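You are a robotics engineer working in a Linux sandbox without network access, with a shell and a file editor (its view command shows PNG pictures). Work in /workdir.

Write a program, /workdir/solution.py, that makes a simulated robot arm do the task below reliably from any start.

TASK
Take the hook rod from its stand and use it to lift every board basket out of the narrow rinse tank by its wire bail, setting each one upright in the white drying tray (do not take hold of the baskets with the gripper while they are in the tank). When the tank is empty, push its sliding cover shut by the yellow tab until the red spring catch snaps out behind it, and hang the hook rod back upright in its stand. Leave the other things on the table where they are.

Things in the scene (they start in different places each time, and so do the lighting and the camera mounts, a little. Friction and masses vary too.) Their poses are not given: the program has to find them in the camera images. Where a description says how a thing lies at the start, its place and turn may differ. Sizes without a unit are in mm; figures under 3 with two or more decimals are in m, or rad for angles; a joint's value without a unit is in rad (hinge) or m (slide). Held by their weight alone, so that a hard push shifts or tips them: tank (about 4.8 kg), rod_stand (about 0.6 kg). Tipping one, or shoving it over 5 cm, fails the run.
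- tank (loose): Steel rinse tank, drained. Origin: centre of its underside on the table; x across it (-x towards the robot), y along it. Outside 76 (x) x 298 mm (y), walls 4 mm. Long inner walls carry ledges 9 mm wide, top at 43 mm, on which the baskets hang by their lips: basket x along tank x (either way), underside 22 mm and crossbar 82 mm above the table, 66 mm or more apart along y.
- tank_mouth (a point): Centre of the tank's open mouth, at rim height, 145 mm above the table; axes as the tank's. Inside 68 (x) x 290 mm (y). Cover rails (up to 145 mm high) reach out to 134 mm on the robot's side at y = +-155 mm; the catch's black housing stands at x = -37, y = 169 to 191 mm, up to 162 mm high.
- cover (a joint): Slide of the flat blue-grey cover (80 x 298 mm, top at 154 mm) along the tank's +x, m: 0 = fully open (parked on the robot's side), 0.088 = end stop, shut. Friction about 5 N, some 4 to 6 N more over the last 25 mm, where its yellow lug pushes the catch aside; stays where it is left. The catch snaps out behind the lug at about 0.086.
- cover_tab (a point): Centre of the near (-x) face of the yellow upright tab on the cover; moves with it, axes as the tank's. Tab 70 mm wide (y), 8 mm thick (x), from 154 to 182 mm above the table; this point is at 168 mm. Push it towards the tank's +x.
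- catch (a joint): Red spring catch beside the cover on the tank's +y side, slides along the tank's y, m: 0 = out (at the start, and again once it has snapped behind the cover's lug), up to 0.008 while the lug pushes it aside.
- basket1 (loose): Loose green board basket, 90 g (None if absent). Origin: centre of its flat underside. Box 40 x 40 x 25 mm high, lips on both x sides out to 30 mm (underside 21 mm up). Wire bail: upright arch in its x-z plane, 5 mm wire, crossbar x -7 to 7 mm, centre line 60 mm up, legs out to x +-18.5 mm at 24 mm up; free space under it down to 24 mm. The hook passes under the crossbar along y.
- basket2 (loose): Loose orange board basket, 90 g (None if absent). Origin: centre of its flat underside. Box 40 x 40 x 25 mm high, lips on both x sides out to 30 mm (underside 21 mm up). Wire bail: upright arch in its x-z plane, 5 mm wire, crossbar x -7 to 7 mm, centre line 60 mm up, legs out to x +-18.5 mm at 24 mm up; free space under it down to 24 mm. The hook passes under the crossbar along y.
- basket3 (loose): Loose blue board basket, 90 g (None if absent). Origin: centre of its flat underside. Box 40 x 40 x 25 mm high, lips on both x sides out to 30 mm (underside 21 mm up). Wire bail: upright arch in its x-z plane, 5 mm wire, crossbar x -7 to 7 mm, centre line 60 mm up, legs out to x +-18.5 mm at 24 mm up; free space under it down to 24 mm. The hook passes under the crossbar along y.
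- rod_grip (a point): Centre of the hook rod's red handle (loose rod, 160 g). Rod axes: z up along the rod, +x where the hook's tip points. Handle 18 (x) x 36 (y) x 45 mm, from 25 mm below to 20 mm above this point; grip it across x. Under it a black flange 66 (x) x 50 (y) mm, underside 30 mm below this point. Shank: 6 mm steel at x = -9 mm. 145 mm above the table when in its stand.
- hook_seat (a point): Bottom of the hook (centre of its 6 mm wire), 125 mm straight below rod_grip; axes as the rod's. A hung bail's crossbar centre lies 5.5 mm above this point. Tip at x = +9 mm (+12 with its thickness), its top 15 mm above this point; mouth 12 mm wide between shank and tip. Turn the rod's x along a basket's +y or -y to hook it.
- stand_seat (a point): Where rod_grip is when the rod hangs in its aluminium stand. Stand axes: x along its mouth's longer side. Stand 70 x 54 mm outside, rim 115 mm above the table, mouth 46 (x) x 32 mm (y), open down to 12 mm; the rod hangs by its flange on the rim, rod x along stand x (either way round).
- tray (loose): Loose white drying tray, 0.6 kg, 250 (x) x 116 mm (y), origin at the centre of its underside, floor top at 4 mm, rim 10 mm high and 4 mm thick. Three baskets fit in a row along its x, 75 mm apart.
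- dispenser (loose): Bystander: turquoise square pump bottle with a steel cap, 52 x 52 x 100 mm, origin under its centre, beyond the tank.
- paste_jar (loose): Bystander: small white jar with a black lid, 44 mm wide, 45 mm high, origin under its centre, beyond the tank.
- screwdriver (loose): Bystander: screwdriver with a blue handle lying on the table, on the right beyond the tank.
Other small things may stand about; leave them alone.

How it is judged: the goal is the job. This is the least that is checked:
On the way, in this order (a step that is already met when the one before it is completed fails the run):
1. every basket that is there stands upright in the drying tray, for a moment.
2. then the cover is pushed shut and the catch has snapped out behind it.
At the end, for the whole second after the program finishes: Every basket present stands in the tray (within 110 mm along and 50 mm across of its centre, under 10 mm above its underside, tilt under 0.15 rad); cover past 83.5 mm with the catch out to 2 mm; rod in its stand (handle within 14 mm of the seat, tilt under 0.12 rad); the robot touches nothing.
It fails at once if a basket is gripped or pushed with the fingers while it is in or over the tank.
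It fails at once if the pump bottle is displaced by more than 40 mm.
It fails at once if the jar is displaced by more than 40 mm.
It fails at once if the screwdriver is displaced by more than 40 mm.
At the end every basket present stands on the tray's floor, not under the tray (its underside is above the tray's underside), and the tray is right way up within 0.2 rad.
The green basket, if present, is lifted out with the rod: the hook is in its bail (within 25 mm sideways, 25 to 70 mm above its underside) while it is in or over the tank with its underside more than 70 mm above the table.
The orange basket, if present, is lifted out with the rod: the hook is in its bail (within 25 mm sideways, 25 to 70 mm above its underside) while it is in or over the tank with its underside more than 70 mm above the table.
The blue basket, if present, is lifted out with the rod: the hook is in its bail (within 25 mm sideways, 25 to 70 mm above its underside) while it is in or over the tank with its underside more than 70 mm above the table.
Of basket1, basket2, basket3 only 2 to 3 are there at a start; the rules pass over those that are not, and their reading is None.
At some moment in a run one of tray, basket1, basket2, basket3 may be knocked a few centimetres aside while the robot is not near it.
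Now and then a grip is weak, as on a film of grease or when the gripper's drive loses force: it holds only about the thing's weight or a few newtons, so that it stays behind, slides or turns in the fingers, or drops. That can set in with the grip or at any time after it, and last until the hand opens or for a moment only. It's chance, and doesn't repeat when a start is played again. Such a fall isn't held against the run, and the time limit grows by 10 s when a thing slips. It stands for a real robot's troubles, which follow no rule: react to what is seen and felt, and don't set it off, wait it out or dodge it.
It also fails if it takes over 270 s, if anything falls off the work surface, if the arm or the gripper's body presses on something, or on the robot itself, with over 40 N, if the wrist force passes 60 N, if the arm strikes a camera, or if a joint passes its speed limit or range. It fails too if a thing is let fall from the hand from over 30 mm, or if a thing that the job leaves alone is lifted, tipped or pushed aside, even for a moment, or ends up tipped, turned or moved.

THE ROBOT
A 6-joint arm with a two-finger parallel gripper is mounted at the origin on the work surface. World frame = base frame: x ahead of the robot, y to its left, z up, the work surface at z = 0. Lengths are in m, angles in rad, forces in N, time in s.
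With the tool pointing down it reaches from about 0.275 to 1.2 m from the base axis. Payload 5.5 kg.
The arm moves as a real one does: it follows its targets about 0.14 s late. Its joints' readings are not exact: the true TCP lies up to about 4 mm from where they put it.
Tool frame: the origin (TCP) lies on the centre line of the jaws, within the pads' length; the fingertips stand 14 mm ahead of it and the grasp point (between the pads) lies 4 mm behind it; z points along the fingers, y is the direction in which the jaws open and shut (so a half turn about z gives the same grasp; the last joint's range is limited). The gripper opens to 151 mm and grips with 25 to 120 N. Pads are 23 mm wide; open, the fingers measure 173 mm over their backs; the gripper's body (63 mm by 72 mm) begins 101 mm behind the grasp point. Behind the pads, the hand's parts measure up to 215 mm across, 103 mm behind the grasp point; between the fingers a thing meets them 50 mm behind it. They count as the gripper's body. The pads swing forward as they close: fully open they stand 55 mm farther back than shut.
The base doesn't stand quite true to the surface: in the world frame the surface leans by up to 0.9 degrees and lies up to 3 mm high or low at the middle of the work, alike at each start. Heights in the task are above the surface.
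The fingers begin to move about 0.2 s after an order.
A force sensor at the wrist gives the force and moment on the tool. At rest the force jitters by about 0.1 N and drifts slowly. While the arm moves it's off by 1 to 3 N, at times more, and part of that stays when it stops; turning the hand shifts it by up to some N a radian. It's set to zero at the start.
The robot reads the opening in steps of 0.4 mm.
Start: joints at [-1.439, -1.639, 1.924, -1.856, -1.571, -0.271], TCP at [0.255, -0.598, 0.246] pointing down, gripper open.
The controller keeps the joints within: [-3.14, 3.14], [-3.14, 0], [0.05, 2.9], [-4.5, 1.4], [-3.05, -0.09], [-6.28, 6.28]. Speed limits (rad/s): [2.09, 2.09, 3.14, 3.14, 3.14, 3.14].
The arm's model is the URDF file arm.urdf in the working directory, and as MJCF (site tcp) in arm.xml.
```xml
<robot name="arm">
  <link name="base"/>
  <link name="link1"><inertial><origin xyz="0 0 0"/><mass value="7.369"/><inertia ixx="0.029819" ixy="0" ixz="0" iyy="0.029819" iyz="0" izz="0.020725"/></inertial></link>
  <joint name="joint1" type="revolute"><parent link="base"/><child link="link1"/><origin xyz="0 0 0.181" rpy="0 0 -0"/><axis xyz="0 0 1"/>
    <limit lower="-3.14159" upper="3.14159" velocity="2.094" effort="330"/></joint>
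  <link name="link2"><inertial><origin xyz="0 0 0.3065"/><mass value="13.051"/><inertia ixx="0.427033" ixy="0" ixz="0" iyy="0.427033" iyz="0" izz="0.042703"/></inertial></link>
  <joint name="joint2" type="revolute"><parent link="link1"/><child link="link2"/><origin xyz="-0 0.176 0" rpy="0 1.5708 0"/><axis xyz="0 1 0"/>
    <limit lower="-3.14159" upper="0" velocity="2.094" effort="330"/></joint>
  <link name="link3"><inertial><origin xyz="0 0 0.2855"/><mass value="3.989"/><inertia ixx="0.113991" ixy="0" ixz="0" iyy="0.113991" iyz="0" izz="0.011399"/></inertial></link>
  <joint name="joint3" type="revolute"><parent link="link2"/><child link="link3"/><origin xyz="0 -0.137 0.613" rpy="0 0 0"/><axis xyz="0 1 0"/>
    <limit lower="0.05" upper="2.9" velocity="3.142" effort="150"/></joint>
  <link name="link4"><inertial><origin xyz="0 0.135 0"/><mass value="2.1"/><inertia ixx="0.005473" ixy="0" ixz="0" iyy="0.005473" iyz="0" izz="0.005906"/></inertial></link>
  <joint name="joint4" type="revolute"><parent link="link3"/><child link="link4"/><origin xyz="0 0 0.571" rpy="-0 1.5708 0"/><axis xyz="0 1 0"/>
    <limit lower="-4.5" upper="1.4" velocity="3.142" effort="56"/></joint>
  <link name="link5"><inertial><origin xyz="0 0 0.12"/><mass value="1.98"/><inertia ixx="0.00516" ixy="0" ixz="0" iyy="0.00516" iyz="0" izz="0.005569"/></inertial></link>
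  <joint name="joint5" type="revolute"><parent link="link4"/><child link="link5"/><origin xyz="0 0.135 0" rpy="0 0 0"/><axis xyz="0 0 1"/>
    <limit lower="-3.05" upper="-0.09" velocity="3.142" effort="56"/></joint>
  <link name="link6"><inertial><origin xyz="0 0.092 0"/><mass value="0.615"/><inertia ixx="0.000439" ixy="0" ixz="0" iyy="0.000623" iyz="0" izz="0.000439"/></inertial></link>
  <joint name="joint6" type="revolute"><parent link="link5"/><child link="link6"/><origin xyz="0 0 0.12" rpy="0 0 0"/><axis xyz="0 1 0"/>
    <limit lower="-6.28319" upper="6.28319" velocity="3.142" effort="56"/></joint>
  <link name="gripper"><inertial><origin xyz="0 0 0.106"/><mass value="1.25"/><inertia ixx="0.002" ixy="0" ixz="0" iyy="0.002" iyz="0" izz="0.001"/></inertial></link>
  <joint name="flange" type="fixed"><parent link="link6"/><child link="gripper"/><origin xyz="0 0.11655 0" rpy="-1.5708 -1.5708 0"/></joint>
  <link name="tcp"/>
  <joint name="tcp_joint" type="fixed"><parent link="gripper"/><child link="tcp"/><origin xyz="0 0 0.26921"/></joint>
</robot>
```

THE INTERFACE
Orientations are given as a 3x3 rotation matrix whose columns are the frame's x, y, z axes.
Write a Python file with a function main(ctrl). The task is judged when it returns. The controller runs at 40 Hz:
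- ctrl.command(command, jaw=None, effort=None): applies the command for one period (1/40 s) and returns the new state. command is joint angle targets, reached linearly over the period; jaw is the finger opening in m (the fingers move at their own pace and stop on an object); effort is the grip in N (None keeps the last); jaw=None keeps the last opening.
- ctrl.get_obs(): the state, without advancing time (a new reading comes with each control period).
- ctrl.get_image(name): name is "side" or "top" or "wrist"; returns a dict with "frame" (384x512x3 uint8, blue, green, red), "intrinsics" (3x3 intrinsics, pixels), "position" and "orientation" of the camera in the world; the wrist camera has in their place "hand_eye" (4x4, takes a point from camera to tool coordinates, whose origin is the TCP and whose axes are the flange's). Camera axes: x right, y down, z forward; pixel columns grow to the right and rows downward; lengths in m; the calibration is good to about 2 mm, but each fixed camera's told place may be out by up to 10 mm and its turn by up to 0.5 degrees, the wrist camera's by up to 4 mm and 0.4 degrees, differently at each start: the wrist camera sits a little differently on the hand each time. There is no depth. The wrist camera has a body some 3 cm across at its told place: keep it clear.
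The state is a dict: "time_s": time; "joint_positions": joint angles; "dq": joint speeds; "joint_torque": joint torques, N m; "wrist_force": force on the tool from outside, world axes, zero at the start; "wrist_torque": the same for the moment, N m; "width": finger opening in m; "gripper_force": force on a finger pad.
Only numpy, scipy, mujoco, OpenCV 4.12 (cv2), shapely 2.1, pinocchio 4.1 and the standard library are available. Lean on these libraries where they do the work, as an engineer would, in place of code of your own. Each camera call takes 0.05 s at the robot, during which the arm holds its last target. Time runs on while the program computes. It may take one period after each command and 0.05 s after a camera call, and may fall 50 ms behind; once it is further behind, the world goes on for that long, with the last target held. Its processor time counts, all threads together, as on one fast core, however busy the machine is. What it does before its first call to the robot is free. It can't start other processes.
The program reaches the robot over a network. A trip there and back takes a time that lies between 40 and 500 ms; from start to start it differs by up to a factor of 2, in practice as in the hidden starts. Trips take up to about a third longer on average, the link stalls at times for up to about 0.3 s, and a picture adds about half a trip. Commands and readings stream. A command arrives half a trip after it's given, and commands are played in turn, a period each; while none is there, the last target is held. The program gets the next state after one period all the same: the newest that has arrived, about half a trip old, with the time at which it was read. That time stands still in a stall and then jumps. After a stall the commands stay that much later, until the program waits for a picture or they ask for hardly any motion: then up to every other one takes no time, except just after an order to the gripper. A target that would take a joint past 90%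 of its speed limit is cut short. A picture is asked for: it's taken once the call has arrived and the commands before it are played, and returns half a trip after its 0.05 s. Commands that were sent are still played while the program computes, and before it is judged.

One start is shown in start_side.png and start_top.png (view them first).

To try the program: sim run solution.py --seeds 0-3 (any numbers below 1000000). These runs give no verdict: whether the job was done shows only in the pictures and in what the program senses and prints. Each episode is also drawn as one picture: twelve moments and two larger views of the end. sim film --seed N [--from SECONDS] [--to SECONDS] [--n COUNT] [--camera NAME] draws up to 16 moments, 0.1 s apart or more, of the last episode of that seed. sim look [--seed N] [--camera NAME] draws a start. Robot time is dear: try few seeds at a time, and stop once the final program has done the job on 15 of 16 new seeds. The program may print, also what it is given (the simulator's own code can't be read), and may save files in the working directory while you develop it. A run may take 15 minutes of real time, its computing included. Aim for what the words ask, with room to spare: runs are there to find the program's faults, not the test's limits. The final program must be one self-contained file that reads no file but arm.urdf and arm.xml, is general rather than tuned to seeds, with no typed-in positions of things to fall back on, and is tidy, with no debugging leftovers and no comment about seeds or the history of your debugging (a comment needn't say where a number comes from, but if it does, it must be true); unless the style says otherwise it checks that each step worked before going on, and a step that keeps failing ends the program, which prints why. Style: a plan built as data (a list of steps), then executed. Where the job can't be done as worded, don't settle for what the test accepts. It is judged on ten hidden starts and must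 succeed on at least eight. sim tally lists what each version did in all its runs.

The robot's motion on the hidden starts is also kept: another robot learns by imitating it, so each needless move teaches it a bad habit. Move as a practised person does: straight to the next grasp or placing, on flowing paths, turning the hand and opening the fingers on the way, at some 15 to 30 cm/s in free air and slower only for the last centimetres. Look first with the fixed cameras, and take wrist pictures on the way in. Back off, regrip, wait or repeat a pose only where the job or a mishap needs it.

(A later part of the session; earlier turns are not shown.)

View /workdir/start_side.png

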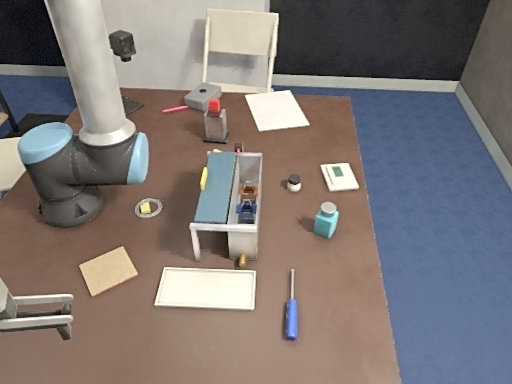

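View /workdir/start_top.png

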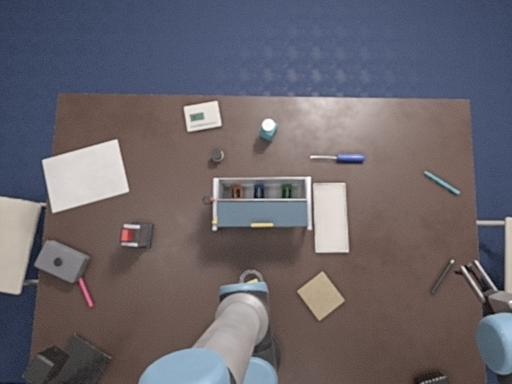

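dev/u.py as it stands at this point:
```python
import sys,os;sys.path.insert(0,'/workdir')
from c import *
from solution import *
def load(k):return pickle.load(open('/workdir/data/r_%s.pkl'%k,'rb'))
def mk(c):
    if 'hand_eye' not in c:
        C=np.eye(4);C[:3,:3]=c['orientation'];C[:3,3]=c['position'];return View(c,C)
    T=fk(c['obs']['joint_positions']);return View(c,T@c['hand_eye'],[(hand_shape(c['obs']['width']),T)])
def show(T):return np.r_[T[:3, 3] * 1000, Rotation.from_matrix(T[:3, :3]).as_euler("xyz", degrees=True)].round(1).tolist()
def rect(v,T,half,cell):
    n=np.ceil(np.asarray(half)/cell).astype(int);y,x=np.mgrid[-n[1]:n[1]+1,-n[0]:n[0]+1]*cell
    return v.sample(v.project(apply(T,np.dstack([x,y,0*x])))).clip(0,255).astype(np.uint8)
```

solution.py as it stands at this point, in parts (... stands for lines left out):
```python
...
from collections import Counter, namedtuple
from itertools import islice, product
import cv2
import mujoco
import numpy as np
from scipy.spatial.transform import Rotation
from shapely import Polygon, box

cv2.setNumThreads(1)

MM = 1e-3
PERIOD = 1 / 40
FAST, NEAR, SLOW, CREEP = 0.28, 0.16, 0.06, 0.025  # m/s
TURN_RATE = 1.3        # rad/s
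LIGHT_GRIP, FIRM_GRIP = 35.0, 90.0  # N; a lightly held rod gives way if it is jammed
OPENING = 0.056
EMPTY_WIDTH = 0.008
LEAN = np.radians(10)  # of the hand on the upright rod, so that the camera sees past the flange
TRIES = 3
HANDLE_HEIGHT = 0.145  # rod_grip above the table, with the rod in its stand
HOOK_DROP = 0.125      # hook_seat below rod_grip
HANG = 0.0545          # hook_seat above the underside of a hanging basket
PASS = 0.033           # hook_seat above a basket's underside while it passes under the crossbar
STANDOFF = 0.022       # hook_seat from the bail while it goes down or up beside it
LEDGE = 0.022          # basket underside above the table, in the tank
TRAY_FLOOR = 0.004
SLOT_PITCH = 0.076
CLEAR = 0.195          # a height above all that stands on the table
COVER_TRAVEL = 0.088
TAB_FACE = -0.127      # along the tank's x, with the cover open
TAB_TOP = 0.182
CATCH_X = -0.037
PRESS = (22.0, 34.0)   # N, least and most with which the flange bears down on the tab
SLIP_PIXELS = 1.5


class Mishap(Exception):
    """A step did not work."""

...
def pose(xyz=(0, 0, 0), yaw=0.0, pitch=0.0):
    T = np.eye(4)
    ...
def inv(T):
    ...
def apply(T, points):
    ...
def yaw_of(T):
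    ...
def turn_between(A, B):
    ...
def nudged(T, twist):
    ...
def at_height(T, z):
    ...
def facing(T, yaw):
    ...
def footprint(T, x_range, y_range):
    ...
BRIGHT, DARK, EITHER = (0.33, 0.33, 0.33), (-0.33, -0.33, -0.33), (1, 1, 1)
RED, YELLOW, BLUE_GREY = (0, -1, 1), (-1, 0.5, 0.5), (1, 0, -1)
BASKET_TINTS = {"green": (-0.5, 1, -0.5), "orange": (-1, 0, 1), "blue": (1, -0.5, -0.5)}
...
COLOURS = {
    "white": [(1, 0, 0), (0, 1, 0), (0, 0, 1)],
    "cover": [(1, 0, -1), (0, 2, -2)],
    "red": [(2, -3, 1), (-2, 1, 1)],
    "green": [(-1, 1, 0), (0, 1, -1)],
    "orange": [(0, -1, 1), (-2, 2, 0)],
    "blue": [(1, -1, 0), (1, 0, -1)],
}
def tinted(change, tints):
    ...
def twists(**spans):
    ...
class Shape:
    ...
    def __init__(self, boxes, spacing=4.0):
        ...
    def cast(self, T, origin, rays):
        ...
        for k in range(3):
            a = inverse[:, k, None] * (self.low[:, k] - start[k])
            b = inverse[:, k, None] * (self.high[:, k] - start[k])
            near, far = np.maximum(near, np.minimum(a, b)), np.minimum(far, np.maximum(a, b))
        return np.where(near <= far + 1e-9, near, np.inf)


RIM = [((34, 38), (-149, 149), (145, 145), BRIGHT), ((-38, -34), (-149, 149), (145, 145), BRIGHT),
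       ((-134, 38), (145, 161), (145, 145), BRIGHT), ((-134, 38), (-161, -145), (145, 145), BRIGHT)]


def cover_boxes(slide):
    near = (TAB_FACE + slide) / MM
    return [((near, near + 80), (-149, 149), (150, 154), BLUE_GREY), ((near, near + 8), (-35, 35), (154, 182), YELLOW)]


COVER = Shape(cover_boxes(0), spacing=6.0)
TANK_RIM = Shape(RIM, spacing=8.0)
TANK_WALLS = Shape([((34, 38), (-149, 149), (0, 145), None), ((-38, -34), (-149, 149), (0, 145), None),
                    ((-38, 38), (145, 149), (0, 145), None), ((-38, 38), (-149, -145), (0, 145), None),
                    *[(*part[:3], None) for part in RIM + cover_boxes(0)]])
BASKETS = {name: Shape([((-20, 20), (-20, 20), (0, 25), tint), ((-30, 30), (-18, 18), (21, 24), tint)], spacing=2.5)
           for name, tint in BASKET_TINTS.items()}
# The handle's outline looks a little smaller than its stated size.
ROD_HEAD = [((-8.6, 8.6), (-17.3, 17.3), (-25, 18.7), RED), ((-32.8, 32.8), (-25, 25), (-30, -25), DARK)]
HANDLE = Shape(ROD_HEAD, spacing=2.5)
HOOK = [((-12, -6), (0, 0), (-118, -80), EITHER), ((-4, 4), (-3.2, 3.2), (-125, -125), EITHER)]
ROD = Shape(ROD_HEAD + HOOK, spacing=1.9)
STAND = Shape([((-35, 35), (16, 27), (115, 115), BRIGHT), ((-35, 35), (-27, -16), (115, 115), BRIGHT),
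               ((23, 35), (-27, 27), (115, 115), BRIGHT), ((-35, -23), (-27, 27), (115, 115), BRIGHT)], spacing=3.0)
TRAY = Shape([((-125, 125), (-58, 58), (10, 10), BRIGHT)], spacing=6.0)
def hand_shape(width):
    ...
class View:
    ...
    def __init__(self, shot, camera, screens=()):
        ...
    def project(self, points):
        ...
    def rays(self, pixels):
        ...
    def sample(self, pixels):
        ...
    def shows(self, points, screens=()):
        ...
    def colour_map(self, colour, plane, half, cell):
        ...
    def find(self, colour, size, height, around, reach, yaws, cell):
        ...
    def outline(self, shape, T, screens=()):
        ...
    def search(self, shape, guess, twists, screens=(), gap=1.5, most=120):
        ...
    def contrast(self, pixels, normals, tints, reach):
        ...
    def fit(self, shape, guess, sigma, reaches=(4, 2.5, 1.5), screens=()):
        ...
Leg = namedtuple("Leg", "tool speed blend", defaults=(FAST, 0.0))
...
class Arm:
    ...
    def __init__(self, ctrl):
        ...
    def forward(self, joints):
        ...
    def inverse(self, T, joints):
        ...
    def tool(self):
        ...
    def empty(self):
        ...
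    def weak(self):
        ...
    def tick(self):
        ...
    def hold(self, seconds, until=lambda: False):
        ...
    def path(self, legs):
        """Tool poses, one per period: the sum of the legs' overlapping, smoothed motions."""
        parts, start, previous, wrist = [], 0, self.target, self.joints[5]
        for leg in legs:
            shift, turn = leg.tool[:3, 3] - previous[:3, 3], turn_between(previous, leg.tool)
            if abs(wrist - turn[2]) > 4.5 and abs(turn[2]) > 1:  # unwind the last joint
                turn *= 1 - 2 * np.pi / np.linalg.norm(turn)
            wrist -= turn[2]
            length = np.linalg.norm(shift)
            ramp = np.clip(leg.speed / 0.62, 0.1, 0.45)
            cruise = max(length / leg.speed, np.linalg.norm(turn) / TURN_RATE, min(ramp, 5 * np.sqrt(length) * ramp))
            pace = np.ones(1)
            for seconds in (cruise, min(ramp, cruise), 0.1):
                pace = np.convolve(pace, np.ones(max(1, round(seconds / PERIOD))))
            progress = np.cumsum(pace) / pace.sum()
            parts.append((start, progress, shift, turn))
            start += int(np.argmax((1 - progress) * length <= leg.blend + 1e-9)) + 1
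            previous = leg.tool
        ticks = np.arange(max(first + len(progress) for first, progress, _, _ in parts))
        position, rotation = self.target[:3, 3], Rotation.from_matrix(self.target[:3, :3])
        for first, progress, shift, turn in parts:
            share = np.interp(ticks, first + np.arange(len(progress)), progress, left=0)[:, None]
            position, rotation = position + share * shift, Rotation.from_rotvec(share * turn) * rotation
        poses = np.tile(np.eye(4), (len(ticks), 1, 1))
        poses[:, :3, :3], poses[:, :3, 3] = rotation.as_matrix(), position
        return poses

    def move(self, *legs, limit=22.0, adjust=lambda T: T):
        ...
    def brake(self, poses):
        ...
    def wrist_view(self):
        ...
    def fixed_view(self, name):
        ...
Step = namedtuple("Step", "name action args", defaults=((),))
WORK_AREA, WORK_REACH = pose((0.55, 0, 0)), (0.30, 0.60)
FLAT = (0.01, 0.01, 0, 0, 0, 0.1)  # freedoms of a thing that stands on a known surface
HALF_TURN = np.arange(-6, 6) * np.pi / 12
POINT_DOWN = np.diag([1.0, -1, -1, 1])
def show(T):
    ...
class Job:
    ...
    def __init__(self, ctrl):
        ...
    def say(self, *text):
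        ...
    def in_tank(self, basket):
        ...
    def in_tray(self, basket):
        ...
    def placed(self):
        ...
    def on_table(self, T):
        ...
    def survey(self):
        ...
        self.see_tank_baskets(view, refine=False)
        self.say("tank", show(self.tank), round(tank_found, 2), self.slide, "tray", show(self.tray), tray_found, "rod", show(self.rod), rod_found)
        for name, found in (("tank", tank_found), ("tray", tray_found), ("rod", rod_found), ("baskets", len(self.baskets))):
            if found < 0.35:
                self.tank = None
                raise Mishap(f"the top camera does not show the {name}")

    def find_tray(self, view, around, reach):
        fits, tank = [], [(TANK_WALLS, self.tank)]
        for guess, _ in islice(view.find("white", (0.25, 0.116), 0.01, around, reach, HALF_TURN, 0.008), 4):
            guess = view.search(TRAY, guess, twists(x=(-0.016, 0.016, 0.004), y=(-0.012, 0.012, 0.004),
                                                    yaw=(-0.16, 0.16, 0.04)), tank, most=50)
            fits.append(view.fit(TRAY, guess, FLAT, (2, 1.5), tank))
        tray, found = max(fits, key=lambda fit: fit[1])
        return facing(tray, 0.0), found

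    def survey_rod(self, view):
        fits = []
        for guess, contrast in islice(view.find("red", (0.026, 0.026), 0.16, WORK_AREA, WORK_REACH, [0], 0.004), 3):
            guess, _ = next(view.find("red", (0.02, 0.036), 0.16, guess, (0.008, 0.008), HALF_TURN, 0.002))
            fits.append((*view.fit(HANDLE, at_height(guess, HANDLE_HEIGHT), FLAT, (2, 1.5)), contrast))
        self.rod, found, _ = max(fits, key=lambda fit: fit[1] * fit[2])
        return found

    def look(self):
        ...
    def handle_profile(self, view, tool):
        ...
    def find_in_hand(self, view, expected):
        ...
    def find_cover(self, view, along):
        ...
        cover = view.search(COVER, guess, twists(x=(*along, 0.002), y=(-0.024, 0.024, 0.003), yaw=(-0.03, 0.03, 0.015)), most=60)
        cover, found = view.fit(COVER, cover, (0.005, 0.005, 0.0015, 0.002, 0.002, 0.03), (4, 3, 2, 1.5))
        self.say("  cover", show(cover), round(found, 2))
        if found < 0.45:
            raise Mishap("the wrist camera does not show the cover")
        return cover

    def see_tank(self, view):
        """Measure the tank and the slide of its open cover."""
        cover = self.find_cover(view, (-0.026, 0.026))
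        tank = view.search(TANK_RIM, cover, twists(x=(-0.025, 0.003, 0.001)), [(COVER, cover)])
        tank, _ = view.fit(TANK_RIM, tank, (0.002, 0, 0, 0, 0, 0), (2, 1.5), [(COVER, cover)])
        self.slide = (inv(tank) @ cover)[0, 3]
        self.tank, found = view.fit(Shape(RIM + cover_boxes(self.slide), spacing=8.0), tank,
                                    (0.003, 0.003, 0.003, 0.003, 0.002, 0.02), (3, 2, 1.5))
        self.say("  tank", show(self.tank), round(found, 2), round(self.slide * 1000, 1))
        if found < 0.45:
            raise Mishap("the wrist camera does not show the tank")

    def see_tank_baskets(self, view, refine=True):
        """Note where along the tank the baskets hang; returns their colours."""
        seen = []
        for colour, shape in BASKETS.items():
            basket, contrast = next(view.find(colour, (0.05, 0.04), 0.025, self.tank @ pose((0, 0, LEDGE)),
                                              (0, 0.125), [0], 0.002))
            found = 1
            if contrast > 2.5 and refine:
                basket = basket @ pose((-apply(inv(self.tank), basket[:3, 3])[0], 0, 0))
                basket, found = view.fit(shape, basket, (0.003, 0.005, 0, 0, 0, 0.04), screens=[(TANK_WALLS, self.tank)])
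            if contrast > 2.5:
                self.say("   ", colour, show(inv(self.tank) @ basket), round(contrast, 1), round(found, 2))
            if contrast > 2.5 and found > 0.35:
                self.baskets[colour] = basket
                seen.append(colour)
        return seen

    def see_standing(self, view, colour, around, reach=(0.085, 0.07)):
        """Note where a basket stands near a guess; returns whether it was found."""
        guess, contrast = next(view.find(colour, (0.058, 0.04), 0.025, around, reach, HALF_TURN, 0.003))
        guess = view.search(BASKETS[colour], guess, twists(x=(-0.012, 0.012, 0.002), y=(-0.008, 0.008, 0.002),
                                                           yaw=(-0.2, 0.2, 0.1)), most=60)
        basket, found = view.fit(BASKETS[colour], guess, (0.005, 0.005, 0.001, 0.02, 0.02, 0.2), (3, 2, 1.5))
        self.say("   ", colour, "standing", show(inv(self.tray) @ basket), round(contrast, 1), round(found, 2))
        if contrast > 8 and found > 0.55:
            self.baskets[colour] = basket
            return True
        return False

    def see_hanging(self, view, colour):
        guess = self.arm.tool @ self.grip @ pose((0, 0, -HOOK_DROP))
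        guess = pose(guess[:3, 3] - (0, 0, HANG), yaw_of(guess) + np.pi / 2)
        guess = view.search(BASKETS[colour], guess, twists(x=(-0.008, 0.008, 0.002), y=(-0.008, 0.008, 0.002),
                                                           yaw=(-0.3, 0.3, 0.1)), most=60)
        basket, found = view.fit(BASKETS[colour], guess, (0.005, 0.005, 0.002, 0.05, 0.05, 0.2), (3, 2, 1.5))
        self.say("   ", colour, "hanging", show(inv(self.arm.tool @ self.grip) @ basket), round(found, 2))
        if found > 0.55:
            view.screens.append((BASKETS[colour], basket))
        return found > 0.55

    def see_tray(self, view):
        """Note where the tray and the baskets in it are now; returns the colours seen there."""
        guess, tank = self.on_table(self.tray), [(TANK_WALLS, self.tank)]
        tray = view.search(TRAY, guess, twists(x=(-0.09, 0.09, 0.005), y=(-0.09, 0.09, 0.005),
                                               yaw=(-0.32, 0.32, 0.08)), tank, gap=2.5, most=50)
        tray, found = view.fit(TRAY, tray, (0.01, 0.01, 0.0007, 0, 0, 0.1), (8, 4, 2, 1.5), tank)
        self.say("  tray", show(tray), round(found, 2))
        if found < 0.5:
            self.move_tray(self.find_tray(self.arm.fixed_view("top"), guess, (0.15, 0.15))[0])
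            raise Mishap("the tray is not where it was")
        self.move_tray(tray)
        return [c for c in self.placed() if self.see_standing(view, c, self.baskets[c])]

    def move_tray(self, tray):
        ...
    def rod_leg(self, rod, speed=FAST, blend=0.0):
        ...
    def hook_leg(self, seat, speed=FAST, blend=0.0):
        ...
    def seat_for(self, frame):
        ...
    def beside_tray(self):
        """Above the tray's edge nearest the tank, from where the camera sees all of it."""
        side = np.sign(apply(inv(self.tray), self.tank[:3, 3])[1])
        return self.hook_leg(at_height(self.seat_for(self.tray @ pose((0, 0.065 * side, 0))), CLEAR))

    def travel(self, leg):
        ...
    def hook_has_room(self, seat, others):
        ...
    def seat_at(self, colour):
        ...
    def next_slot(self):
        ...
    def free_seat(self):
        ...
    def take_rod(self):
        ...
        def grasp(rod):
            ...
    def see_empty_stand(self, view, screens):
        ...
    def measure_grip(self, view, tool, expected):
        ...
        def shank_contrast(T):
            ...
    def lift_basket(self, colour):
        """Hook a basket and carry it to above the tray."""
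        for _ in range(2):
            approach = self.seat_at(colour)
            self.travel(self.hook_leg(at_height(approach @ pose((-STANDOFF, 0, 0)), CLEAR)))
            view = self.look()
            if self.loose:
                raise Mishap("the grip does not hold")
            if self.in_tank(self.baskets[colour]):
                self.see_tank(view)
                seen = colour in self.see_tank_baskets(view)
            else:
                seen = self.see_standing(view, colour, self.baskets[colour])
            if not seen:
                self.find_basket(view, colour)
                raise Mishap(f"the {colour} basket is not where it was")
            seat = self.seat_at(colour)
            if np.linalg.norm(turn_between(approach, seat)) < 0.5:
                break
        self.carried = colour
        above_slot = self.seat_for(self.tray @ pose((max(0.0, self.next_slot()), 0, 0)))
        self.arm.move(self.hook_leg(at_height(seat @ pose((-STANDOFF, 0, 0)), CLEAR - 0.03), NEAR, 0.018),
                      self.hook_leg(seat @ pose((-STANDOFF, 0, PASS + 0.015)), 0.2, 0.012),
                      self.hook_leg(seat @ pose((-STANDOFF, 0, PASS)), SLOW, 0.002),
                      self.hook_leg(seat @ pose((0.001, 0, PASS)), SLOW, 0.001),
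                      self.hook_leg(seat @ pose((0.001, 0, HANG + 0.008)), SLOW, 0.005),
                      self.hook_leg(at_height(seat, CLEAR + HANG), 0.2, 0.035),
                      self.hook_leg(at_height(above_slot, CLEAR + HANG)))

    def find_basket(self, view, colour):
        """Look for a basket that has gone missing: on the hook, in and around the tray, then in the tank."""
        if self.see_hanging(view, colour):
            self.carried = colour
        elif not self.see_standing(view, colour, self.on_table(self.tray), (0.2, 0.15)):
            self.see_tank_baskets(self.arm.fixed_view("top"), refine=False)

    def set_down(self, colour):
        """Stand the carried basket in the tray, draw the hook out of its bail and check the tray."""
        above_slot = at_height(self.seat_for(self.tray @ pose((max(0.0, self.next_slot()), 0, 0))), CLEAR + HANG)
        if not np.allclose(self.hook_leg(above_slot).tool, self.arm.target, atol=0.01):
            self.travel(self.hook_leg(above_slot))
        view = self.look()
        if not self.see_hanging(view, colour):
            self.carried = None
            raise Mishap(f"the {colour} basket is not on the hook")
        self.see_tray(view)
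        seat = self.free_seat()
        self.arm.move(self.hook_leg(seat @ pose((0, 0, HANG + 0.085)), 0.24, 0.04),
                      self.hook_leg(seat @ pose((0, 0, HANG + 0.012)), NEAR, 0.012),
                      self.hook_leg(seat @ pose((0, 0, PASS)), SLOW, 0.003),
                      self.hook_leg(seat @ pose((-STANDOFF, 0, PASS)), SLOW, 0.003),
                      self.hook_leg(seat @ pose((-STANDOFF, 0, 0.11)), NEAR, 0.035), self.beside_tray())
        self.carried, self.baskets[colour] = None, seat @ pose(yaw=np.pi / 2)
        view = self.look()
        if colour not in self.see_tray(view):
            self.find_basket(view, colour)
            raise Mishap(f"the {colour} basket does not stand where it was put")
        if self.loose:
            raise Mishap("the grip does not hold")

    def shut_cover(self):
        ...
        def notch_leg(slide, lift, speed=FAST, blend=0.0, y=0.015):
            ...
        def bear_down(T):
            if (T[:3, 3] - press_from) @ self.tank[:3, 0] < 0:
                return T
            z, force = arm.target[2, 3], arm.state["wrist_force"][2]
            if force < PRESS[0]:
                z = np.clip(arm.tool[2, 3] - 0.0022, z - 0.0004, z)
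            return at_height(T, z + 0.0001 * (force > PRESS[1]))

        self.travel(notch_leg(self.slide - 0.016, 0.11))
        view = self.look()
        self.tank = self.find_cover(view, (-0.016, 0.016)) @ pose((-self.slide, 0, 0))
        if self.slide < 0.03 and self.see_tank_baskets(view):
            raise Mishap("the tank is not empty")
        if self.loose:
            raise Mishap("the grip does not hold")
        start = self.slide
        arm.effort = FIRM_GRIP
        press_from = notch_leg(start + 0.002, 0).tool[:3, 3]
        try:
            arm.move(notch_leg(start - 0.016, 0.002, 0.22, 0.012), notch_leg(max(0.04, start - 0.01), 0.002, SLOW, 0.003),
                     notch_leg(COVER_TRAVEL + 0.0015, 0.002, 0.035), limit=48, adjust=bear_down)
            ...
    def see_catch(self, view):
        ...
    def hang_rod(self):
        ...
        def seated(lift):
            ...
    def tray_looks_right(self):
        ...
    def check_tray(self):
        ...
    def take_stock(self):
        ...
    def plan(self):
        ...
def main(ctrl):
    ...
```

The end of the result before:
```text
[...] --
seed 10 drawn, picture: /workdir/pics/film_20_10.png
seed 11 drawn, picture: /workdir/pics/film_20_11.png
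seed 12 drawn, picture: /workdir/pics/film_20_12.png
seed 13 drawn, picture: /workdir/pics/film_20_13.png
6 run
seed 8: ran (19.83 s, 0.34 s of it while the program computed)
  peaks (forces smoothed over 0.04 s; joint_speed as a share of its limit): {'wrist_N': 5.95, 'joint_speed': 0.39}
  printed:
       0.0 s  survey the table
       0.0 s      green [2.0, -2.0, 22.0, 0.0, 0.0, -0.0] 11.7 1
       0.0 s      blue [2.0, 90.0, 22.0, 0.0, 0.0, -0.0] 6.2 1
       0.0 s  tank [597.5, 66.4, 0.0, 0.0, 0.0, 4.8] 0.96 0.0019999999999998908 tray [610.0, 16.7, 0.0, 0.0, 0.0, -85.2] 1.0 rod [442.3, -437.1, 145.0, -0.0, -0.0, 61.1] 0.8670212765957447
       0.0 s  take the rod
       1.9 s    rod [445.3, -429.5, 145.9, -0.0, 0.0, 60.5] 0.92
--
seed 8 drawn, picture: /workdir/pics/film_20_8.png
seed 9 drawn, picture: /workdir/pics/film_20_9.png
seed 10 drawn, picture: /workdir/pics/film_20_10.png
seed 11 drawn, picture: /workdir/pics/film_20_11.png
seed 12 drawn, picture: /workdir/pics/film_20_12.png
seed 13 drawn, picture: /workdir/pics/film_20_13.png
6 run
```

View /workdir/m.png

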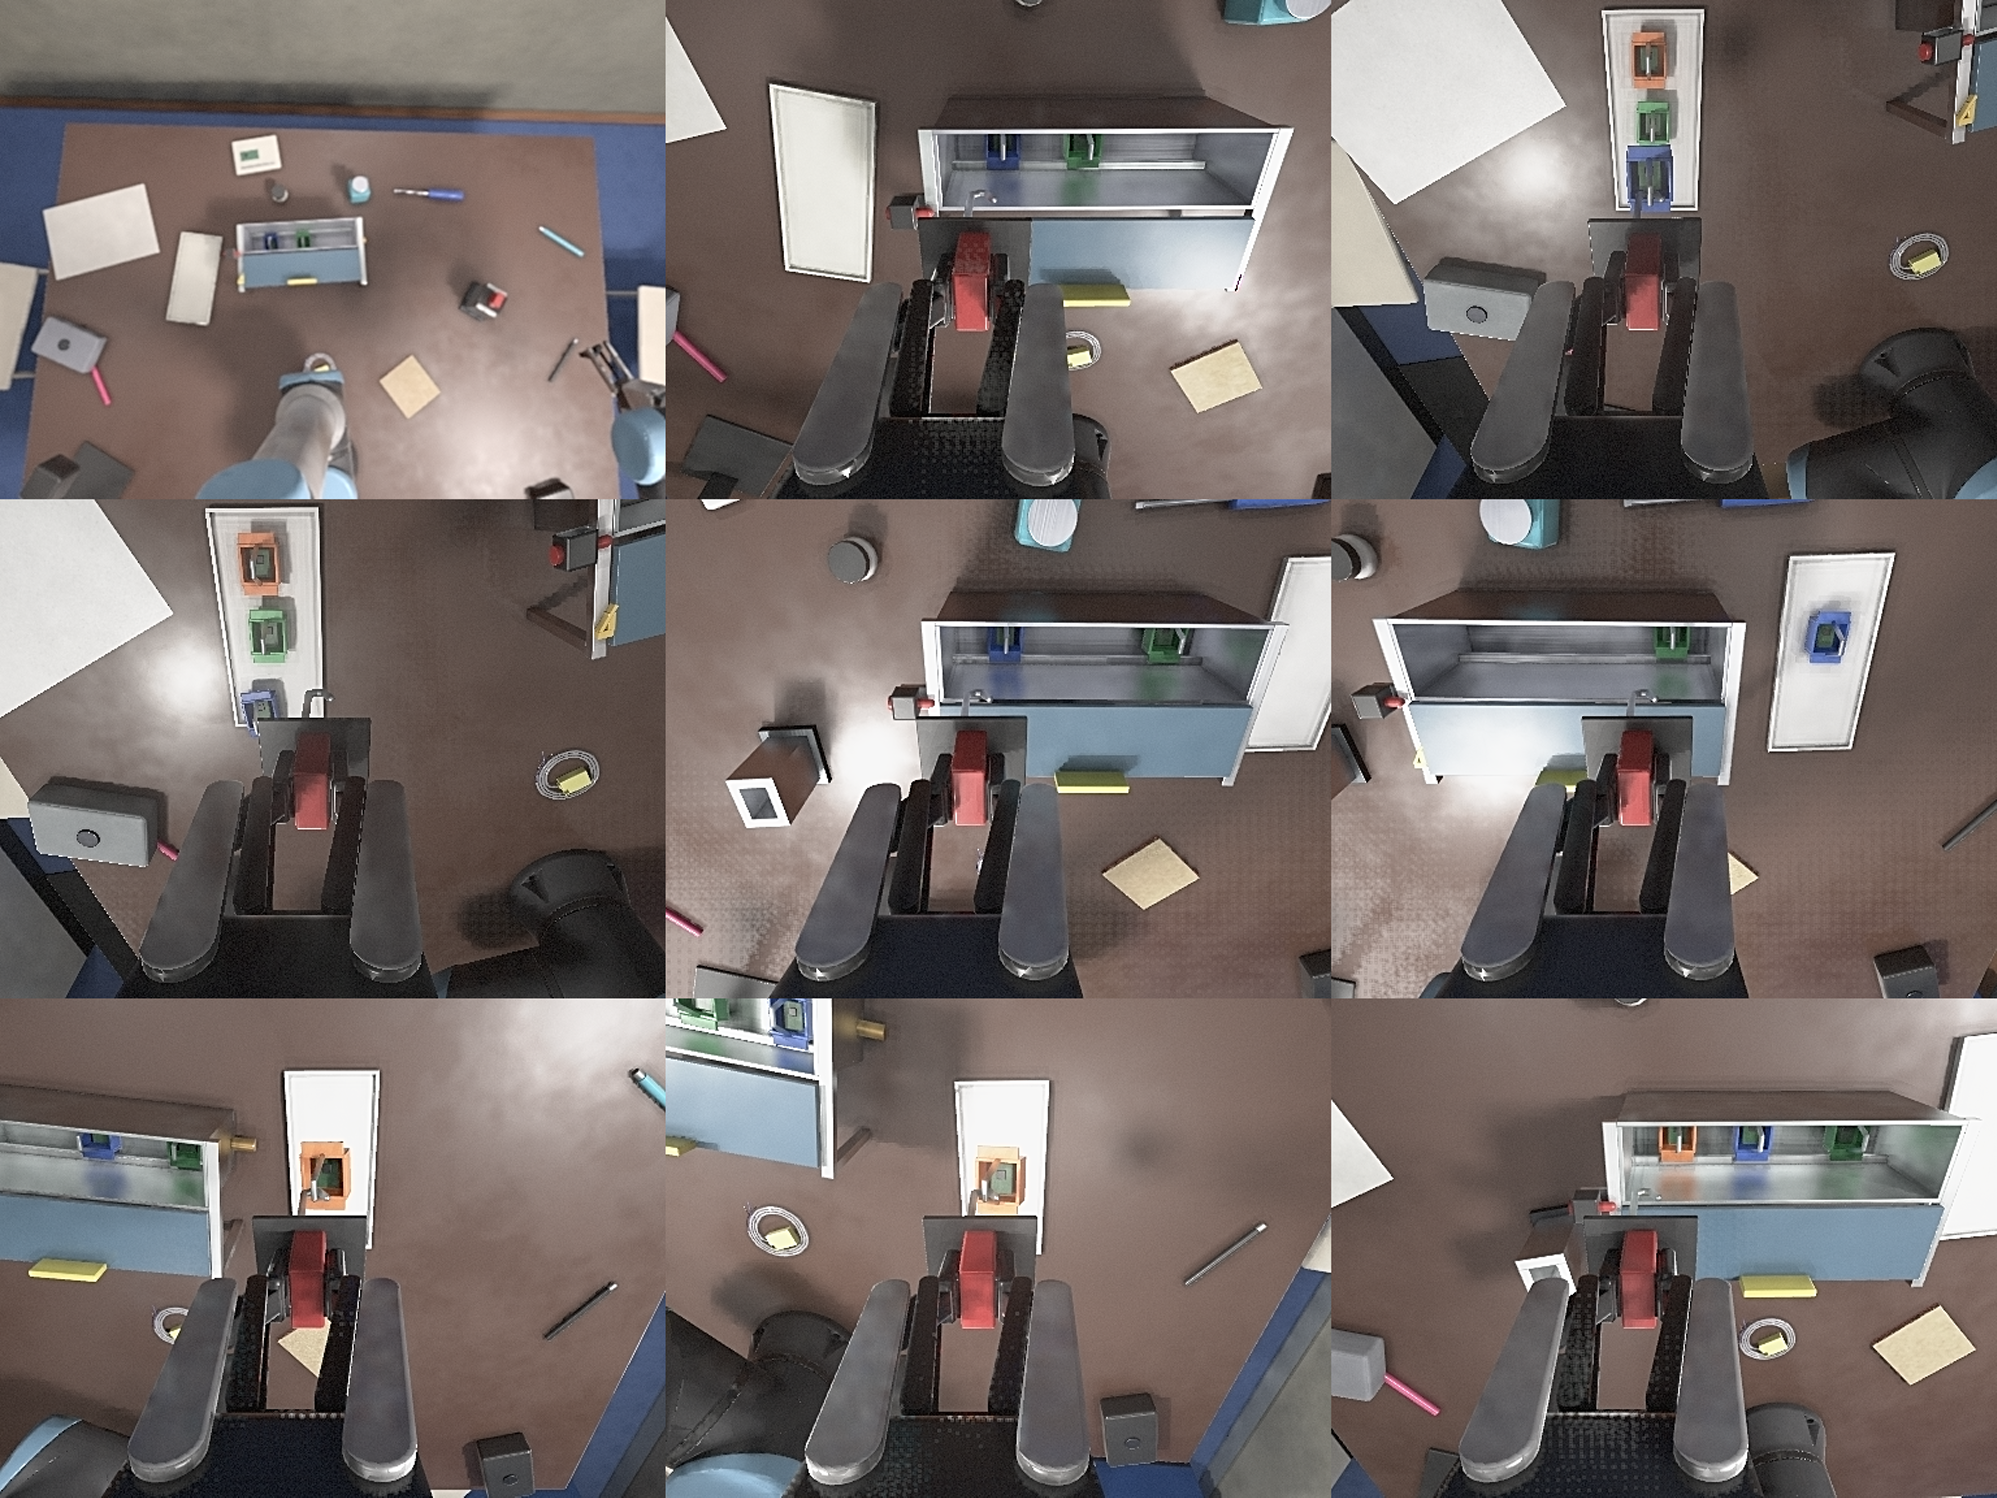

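```bash
cd /workdir; sim film --seed 12 --from 9.9 --to 12.9 --n 16 --camera wrist; sim film --seed 9 --from 35.6 --to 38.6 --n 16 --camera wrist; ls -t pics | head -3
```

```text
picture: /workdir/pics/part_1_12.png
picture: /workdir/pics/part_2_9.png
part_2_9.png
part_1_12.png
film_20_13.png
```

```bash
cd /workdir; python -c "
import cv2,numpy as np
o=[]
for n in ('part_1_12','part_2_9'):
  a=cv2.imread(f'pics/{n}.png');h,w=a.shape[0]//4,a.shape[1]//4
  f=[cv2.resize(a[h*(k//4):h*(k//4+1),w*(k%4):w*(k%4+1)][int(h*.15):int(h*.52),int(w*.39):int(w*.57)],(230,354),interpolation=cv2.INTER_CUBIC) for k in range(16)]
  o+=[np.hstack(f[:8]),np.hstack(f[8:])]
cv2.imwrite('m.png',np.vstack(o))"
```

View /workdir/m.png

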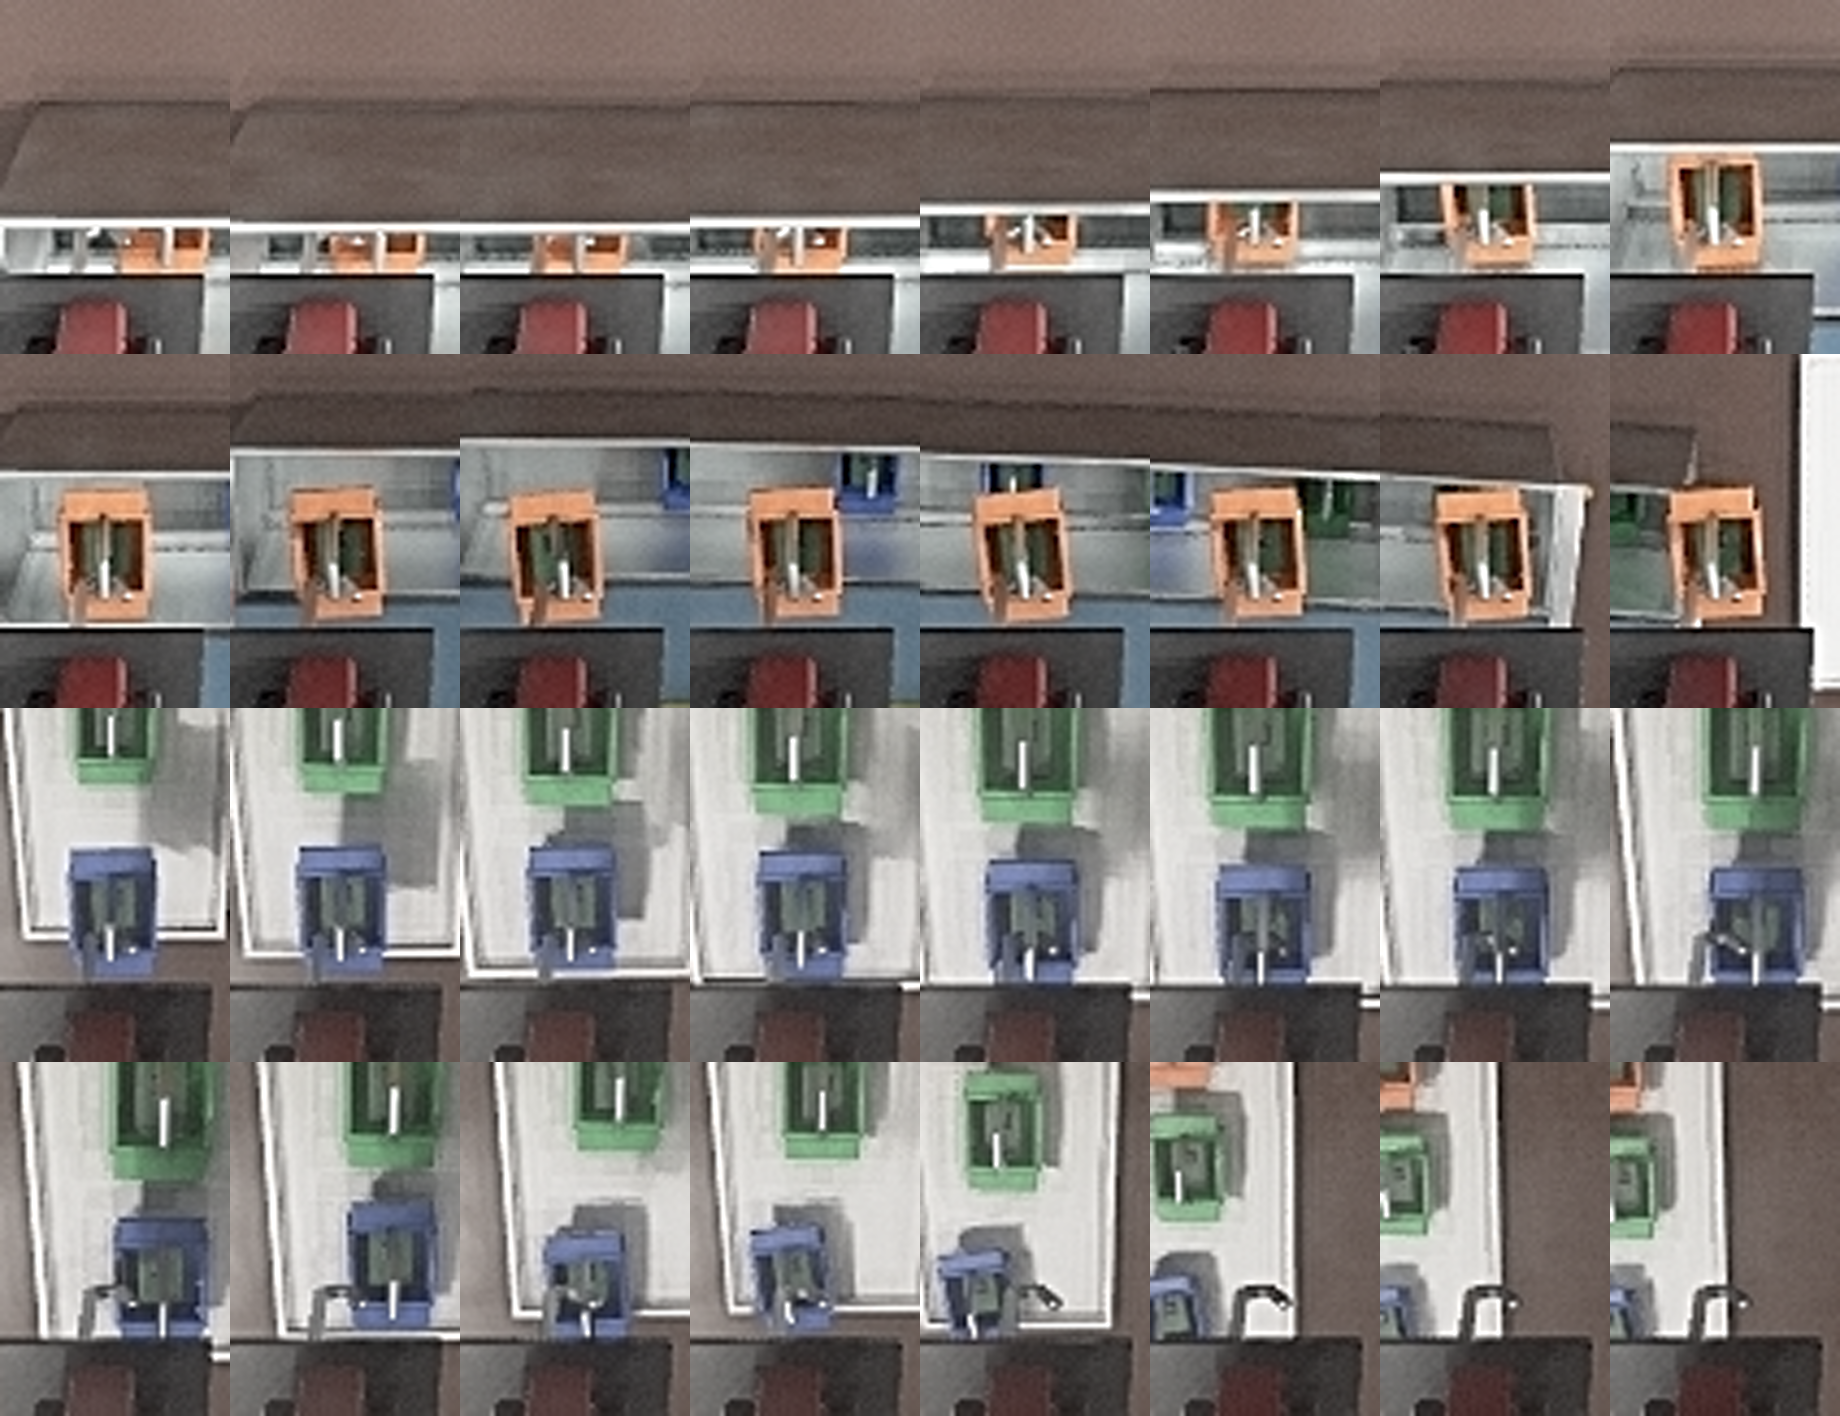

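```bash
cd /workdir; python - <<'E'
s=open('solution.py').read()
def rep(a,b):
    global s
    assert s.count(a)>=1,a
    s=s.replace(a,b)
def between(a,b,new):
    global s
    i=s.index(a);j=s.index(b,i);s=s[:i]+new+s[j:]
rep('''RIM = [((34, 38), (-149, 149), (145, 145), BRIGHT), ((-38, -34), (-149, 149), (145, 145), BRIGHT),
''','''RIM = [((34, 38), (-149, 149), (145, 145), BRIGHT),  # the near rim may lie under the cover, and is left out
''')
rep("TANK_RIM = Shape(RIM, spacing=8.0)","TANK_RIM = Shape(RIM, spacing=6.0)")
between("    def see_tank(self","    def see_tank_baskets",'''    def see_tank(self, view):
        """Measure the tank and the slide of its open cover."""
        cover = self.find_cover(view, (-0.026, 0.026))
        screens = [(COVER, cover)]
        tank = view.search(TANK_RIM, cover, twists(x=(-0.025, 0.004, 0.001), y=(-0.006, 0.006, 0.002),
                                                   yaw=(-0.024, 0.024, 0.008)), screens)
        tank, found = view.fit(TANK_RIM, tank, (0.003, 0.003, 0.003, 0.003, 0.001, 0.02), (3, 2, 1.5, 1.5), screens)
        if found < 0.45:
            raise Mishap("the wrist camera does not show the tank")
        cover, _ = view.fit(COVER, tank @ pose(((inv(tank) @ cover)[0, 3], 0, 0)), (0.003, 0, 0, 0, 0, 0))
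        self.tank, self.slide = tank, (inv(tank) @ cover)[0, 3]
        self.say("  tank", show(self.tank), round(found, 2), round(self.slide * 1000, 1))

''')
between("    def find_tray","    def survey_rod",'''    def find_tray(self, view, around, reach):
        """Of the white patches of its size in a fixed camera's picture, the one with the tray's outline."""
        fits = []
        for guess, contrast in islice(view.find("white", (0.25, 0.116), 0.01, around, reach, HALF_TURN, 0.008), 5):
            guess = view.search(TRAY, guess, twists(x=(-0.016, 0.016, 0.004), y=(-0.012, 0.012, 0.004),
                                                    yaw=(-0.16, 0.16, 0.04)), most=50)
            fits.append((*view.fit(TRAY, guess, FLAT, (3, 2, 1.5)), contrast))
        tray, found, _ = max(fits, key=lambda fit: fit[1] ** 2 * fit[2])
        return facing(tray, 0.0), found

''')
between("    def see_standing","    def see_tray",'''    def find_standing(self, view, colour, around, reach=(0.085, 0.07)):
        """A basket that stands near a guess, perhaps partly hidden: its pose and how well it fits."""
        guess, contrast = next(view.find(colour, (0.058, 0.04), 0.025, around, reach, HALF_TURN, 0.003))
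        best = (guess, 0.0)
        for start in (guess, pose(guess[:3, 3], yaw_of(around)), guess @ pose(yaw=np.pi / 2)):
            if contrast > 6 and best[1] < 0.85:
                start = view.search(BASKETS[colour], start, twists(x=(-0.018, 0.018, 0.002), y=(-0.01, 0.01, 0.002),
                                                                   yaw=(-0.36, 0.36, 0.12)), most=50)
                fit = view.fit(BASKETS[colour], start, (0.005, 0.005, 0.001, 0.03, 0.03, 0.2), (3, 2, 1.5))
                best = max(best, fit, key=lambda fit: fit[1])
        self.say("   ", colour, "standing", show(inv(self.tray) @ best[0]), round(contrast, 1), round(best[1], 2))
        return best

    def see_standing(self, view, colour):
        basket, found = self.find_standing(view, colour, self.baskets[colour])
        if found > 0.5:
            self.baskets[colour] = basket
        return found > 0.5

    def find_hanging(self, view, colour):
        """A basket that swings on the hook: its pose, its colour's contrast there and how well it fits."""
        seat = self.arm.tool @ self.grip @ pose((0, 0, -HOOK_DROP))
        guess = pose(seat[:3, 3] - (0, 0, HANG), yaw_of(seat) + np.pi / 2)
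        _, contrast = next(view.find(colour, (0.058, 0.04), 0.025, guess, (0.008, 0.014), [0], 0.002))
        swings = twists(x=(-0.006, 0.006, 0.002), y=(-0.018, 0.018, 0.002), yaw=(-0.3, 0.3, 0.1))
        swings[:, 3] = swings[:, 1] / 0.06
        basket, found = view.fit(BASKETS[colour], view.search(BASKETS[colour], guess, swings, most=60),
                                 (0.005, 0.005, 0.002, 0.05, 0.05, 0.2), (3, 2, 1.5))
        self.say("   ", colour, "hanging", show(inv(guess) @ basket), round(contrast, 1), round(found, 2))
        return basket, contrast, found

''')
rep("self.see_standing(view, c, self.baskets[c])","self.see_standing(view, c)")
rep("self.see_standing(view, colour, self.baskets[colour])","self.see_standing(view, colour)")
between("    def find_basket","    def set_down",'''    def find_basket(self, view, colour):
        """Look for a basket that has gone missing: on the hook, in and around the tray, then in the tank."""
        hanging = self.find_hanging(view, colour)[2]
        basket, standing = self.find_standing(view, colour, self.tray, (0.22, 0.17))
        if hanging > max(standing, 0.55):
            self.carried = colour
        elif standing > 0.5:
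            self.baskets[colour] = basket
        elif colour not in self.see_tank_baskets(self.arm.fixed_view("top"), refine=False):
            self.tray_doubt = True

''')
rep('''        if not self.see_hanging(view, colour):
            self.carried = None
''','''        basket, contrast, found = self.find_hanging(view, colour)
        if contrast < 8 and found < 0.55:
            self.carried = None
''')
rep('''        self.see_tray(view)
        seat = self.free_seat()''','''        view.screens.append((BASKETS[colour], basket))
        self.see_tray(view)
        seat = self.free_seat()''')
rep("pose((0, 0.065 * side, 0))), CLEAR))","pose((-0.01, 0.065 * side, 0))), CLEAR + 0.02))")
rep("self.hook_leg(at_height(above_slot, CLEAR + HANG)))","self.hook_leg(at_height(above_slot, CLEAR + HANG), CARRY))")
rep("FAST, NEAR, SLOW, CREEP = 0.28, 0.16, 0.06, 0.025","FAST, CARRY, NEAR, SLOW = 0.28, 0.24, 0.16, 0.06")
rep("ramp = np.clip(leg.speed / 0.62, 0.1, 0.45)","ramp = np.clip(leg.speed / 0.53, 0.1, 0.45)  # the longest is one swing of a hanging basket")
rep("pose((0.001, 0, PASS))","pose((0.0005, 0, PASS))");rep("pose((0.001, 0, HANG + 0.008))","pose((0.0005, 0, HANG + 0.008))")
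rep("PRESS = (22.0, 34.0)","PRESS = (26.0, 37.0)");rep("COVER_TRAVEL + 0.0015","COVER_TRAVEL + 0.0022");rep("limit=48","limit=50")
open('solution.py','w').write(s)
E
cd dev; cat > t6.py <<'E'
from u import *
import glob,re
os.chdir('/workdir')
for fn in sorted(glob.glob('data/r_*.pkl')):
    k=fn[7:-4];p,l,_=load(k)
    if len(p)<6 or k=='417085':continue
    class C:
        def get_obs(s):return p[0]['obs']
        def get_image(s,n):return p[0]
    j=Job(C());j.say=lambda *a:0;j.survey();j.level=.003;o=[]
    for c in p[2:]:
        if 'hand_eye' not in c or c['obs']['width']>.02:continue
        T=fk(c['obs']['joint_positions']-.07*c['obs']['dq']);loc=apply(inv(j.tank),T[:3,3])
        if abs(loc[0])<.03 and abs(loc[1])<.15 and T[0,0]>.9 and abs(T[2,3]-.32)<.01:
            v=View(c,T@c['hand_eye'],[(hand_shape(.017),T),(ROD,T@POINT_DOWN@pose(pitch=-LEAN)@pose(yaw=-np.pi/2))]);said=[];j.say=lambda *a:said.append(a)
            try:j.see_tank(v)
            except Mishap as e:o.append(str(e));continue
            seen=j.see_tank_baskets(v);b=min(seen,key=lambda n:abs(apply(inv(j.tank),j.baskets[n][:3,3])[1]-loc[1]+.022)) if seen else None
            t=said[1];o.append('%.1f %.1f %.1f y%.1f f%.2f s%.1f b%.1f'%(*t[1][:3],t[1][5],t[2],t[3],1000*apply(inv(j.tank),j.baskets[b][:3,3])[0] if b else 99))
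    print(k,[round(x) for x in show(j.tray)[:2]],' | '.join(o[:3]))
E
python t6.py
```

```text
395186 [496, -432] 599.7 108.3 4.0 y-4.3 f0.97 s-0.5 b-2.6 | 599.7 108.3 4.0 y-4.3 f0.98 s-0.5 b-2.4 | 599.6 109.2 5.0 y-4.3 f0.95 s-0.7 b-1.5
407155 [486, 303] 676.5 -107.6 5.2 y-1.9 f0.95 s2.6 b-1.6 | 676.5 -107.8 5.2 y-1.9 f0.93 s2.3 b-2.0 | 676.5 -108.2 4.0 y-1.8 f0.96 s2.7 b-1.9
410231 [560, -387] 642.9 -105.2 -2.3 y-5.8 f0.94 s8.0 b-1.6 | 643.2 -104.7 1.9 y-5.8 f0.95 s8.2 b2.4
411190 [538, -402] 652.0 -60.7 0.5 y8.1 f0.99 s-0.4 b-1.3 | 652.1 -59.4 2.4 y8.1 f0.92 s0.1 b-1.1 | 652.1 -59.8 4.1 y8.0 f0.96 s1.0 b-0.8
412597 [429, -426] 627.3 -24.2 1.8 y-6.9 f0.98 s8.2 b-0.7 | 628.1 -21.9 2.4 y-7.0 f0.93 s8.5 b-1.6
413696 [491, 373] 599.4 72.6 3.3 y5.0 f0.95 s2.4 b-2.4
417553 [404, 417] 692.1 -19.3 -0.3 y-3.7 f0.95 s-0.6 b-1.2 | 691.6 -19.5 -1.3 y-3.7 f0.97 s-1.2 b-2.0 | 691.4 -19.5 -2.0 y-3.7 f0.96 s-1.4 b-0.9
419557 [531, -234] 591.7 35.0 3.3 y-5.4 f0.85 s6.8 b-1.3 | 592.0 36.0 4.8 y-5.5 f0.93 s7.6 b-1.0 | 592.9 36.3 6.5 y-5.6 f0.93 s7.1 b2.1
422955 [392, 429] 562.2 42.9 2.2 y-8.0 f0.95 s-0.2 b-1.0 | 562.4 41.4 2.3 y-8.0 f0.96 s0.0 b-1.7 | 562.4 41.2 2.6 y-8.0 f0.97 s0.2 b-1.1
429016 [455, -375] 670.8 -112.2 1.5 y-6.8 f0.81 s6.9 b-1.3 | 671.4 -108.1 3.3 y-6.8 f0.82 s7.5 b-0.2 | 669.8 -110.6 -0.4 y-6.9 f0.93 s5.8 b-1.0
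430809 [536, 385] 634.1 -69.3 3.6 y5.0 f0.89 s4.5 b-0.3 | 634.0 -70.1 2.2 y5.1 f0.97 s4.4 b0.3 | 633.9 -69.7 1.3 y5.1 f0.98 s4.1 b0.4
437754 [382, -300] 554.5 19.9 4.1 y-3.9 f0.98 s4.4 b-0.4 | 554.8 21.1 4.7 y-4.0 f0.97 s4.9 b-0.4 | 555.0 21.0 5.2 y-4.0 f0.91 s5.1 b-1.3
441498 [370, -304] 658.4 -40.2 1.1 y1.7 f0.93 s0.1 b-2.0 | 659.0 -38.9 4.7 y1.5 f0.96 s0.6 b-1.1
```

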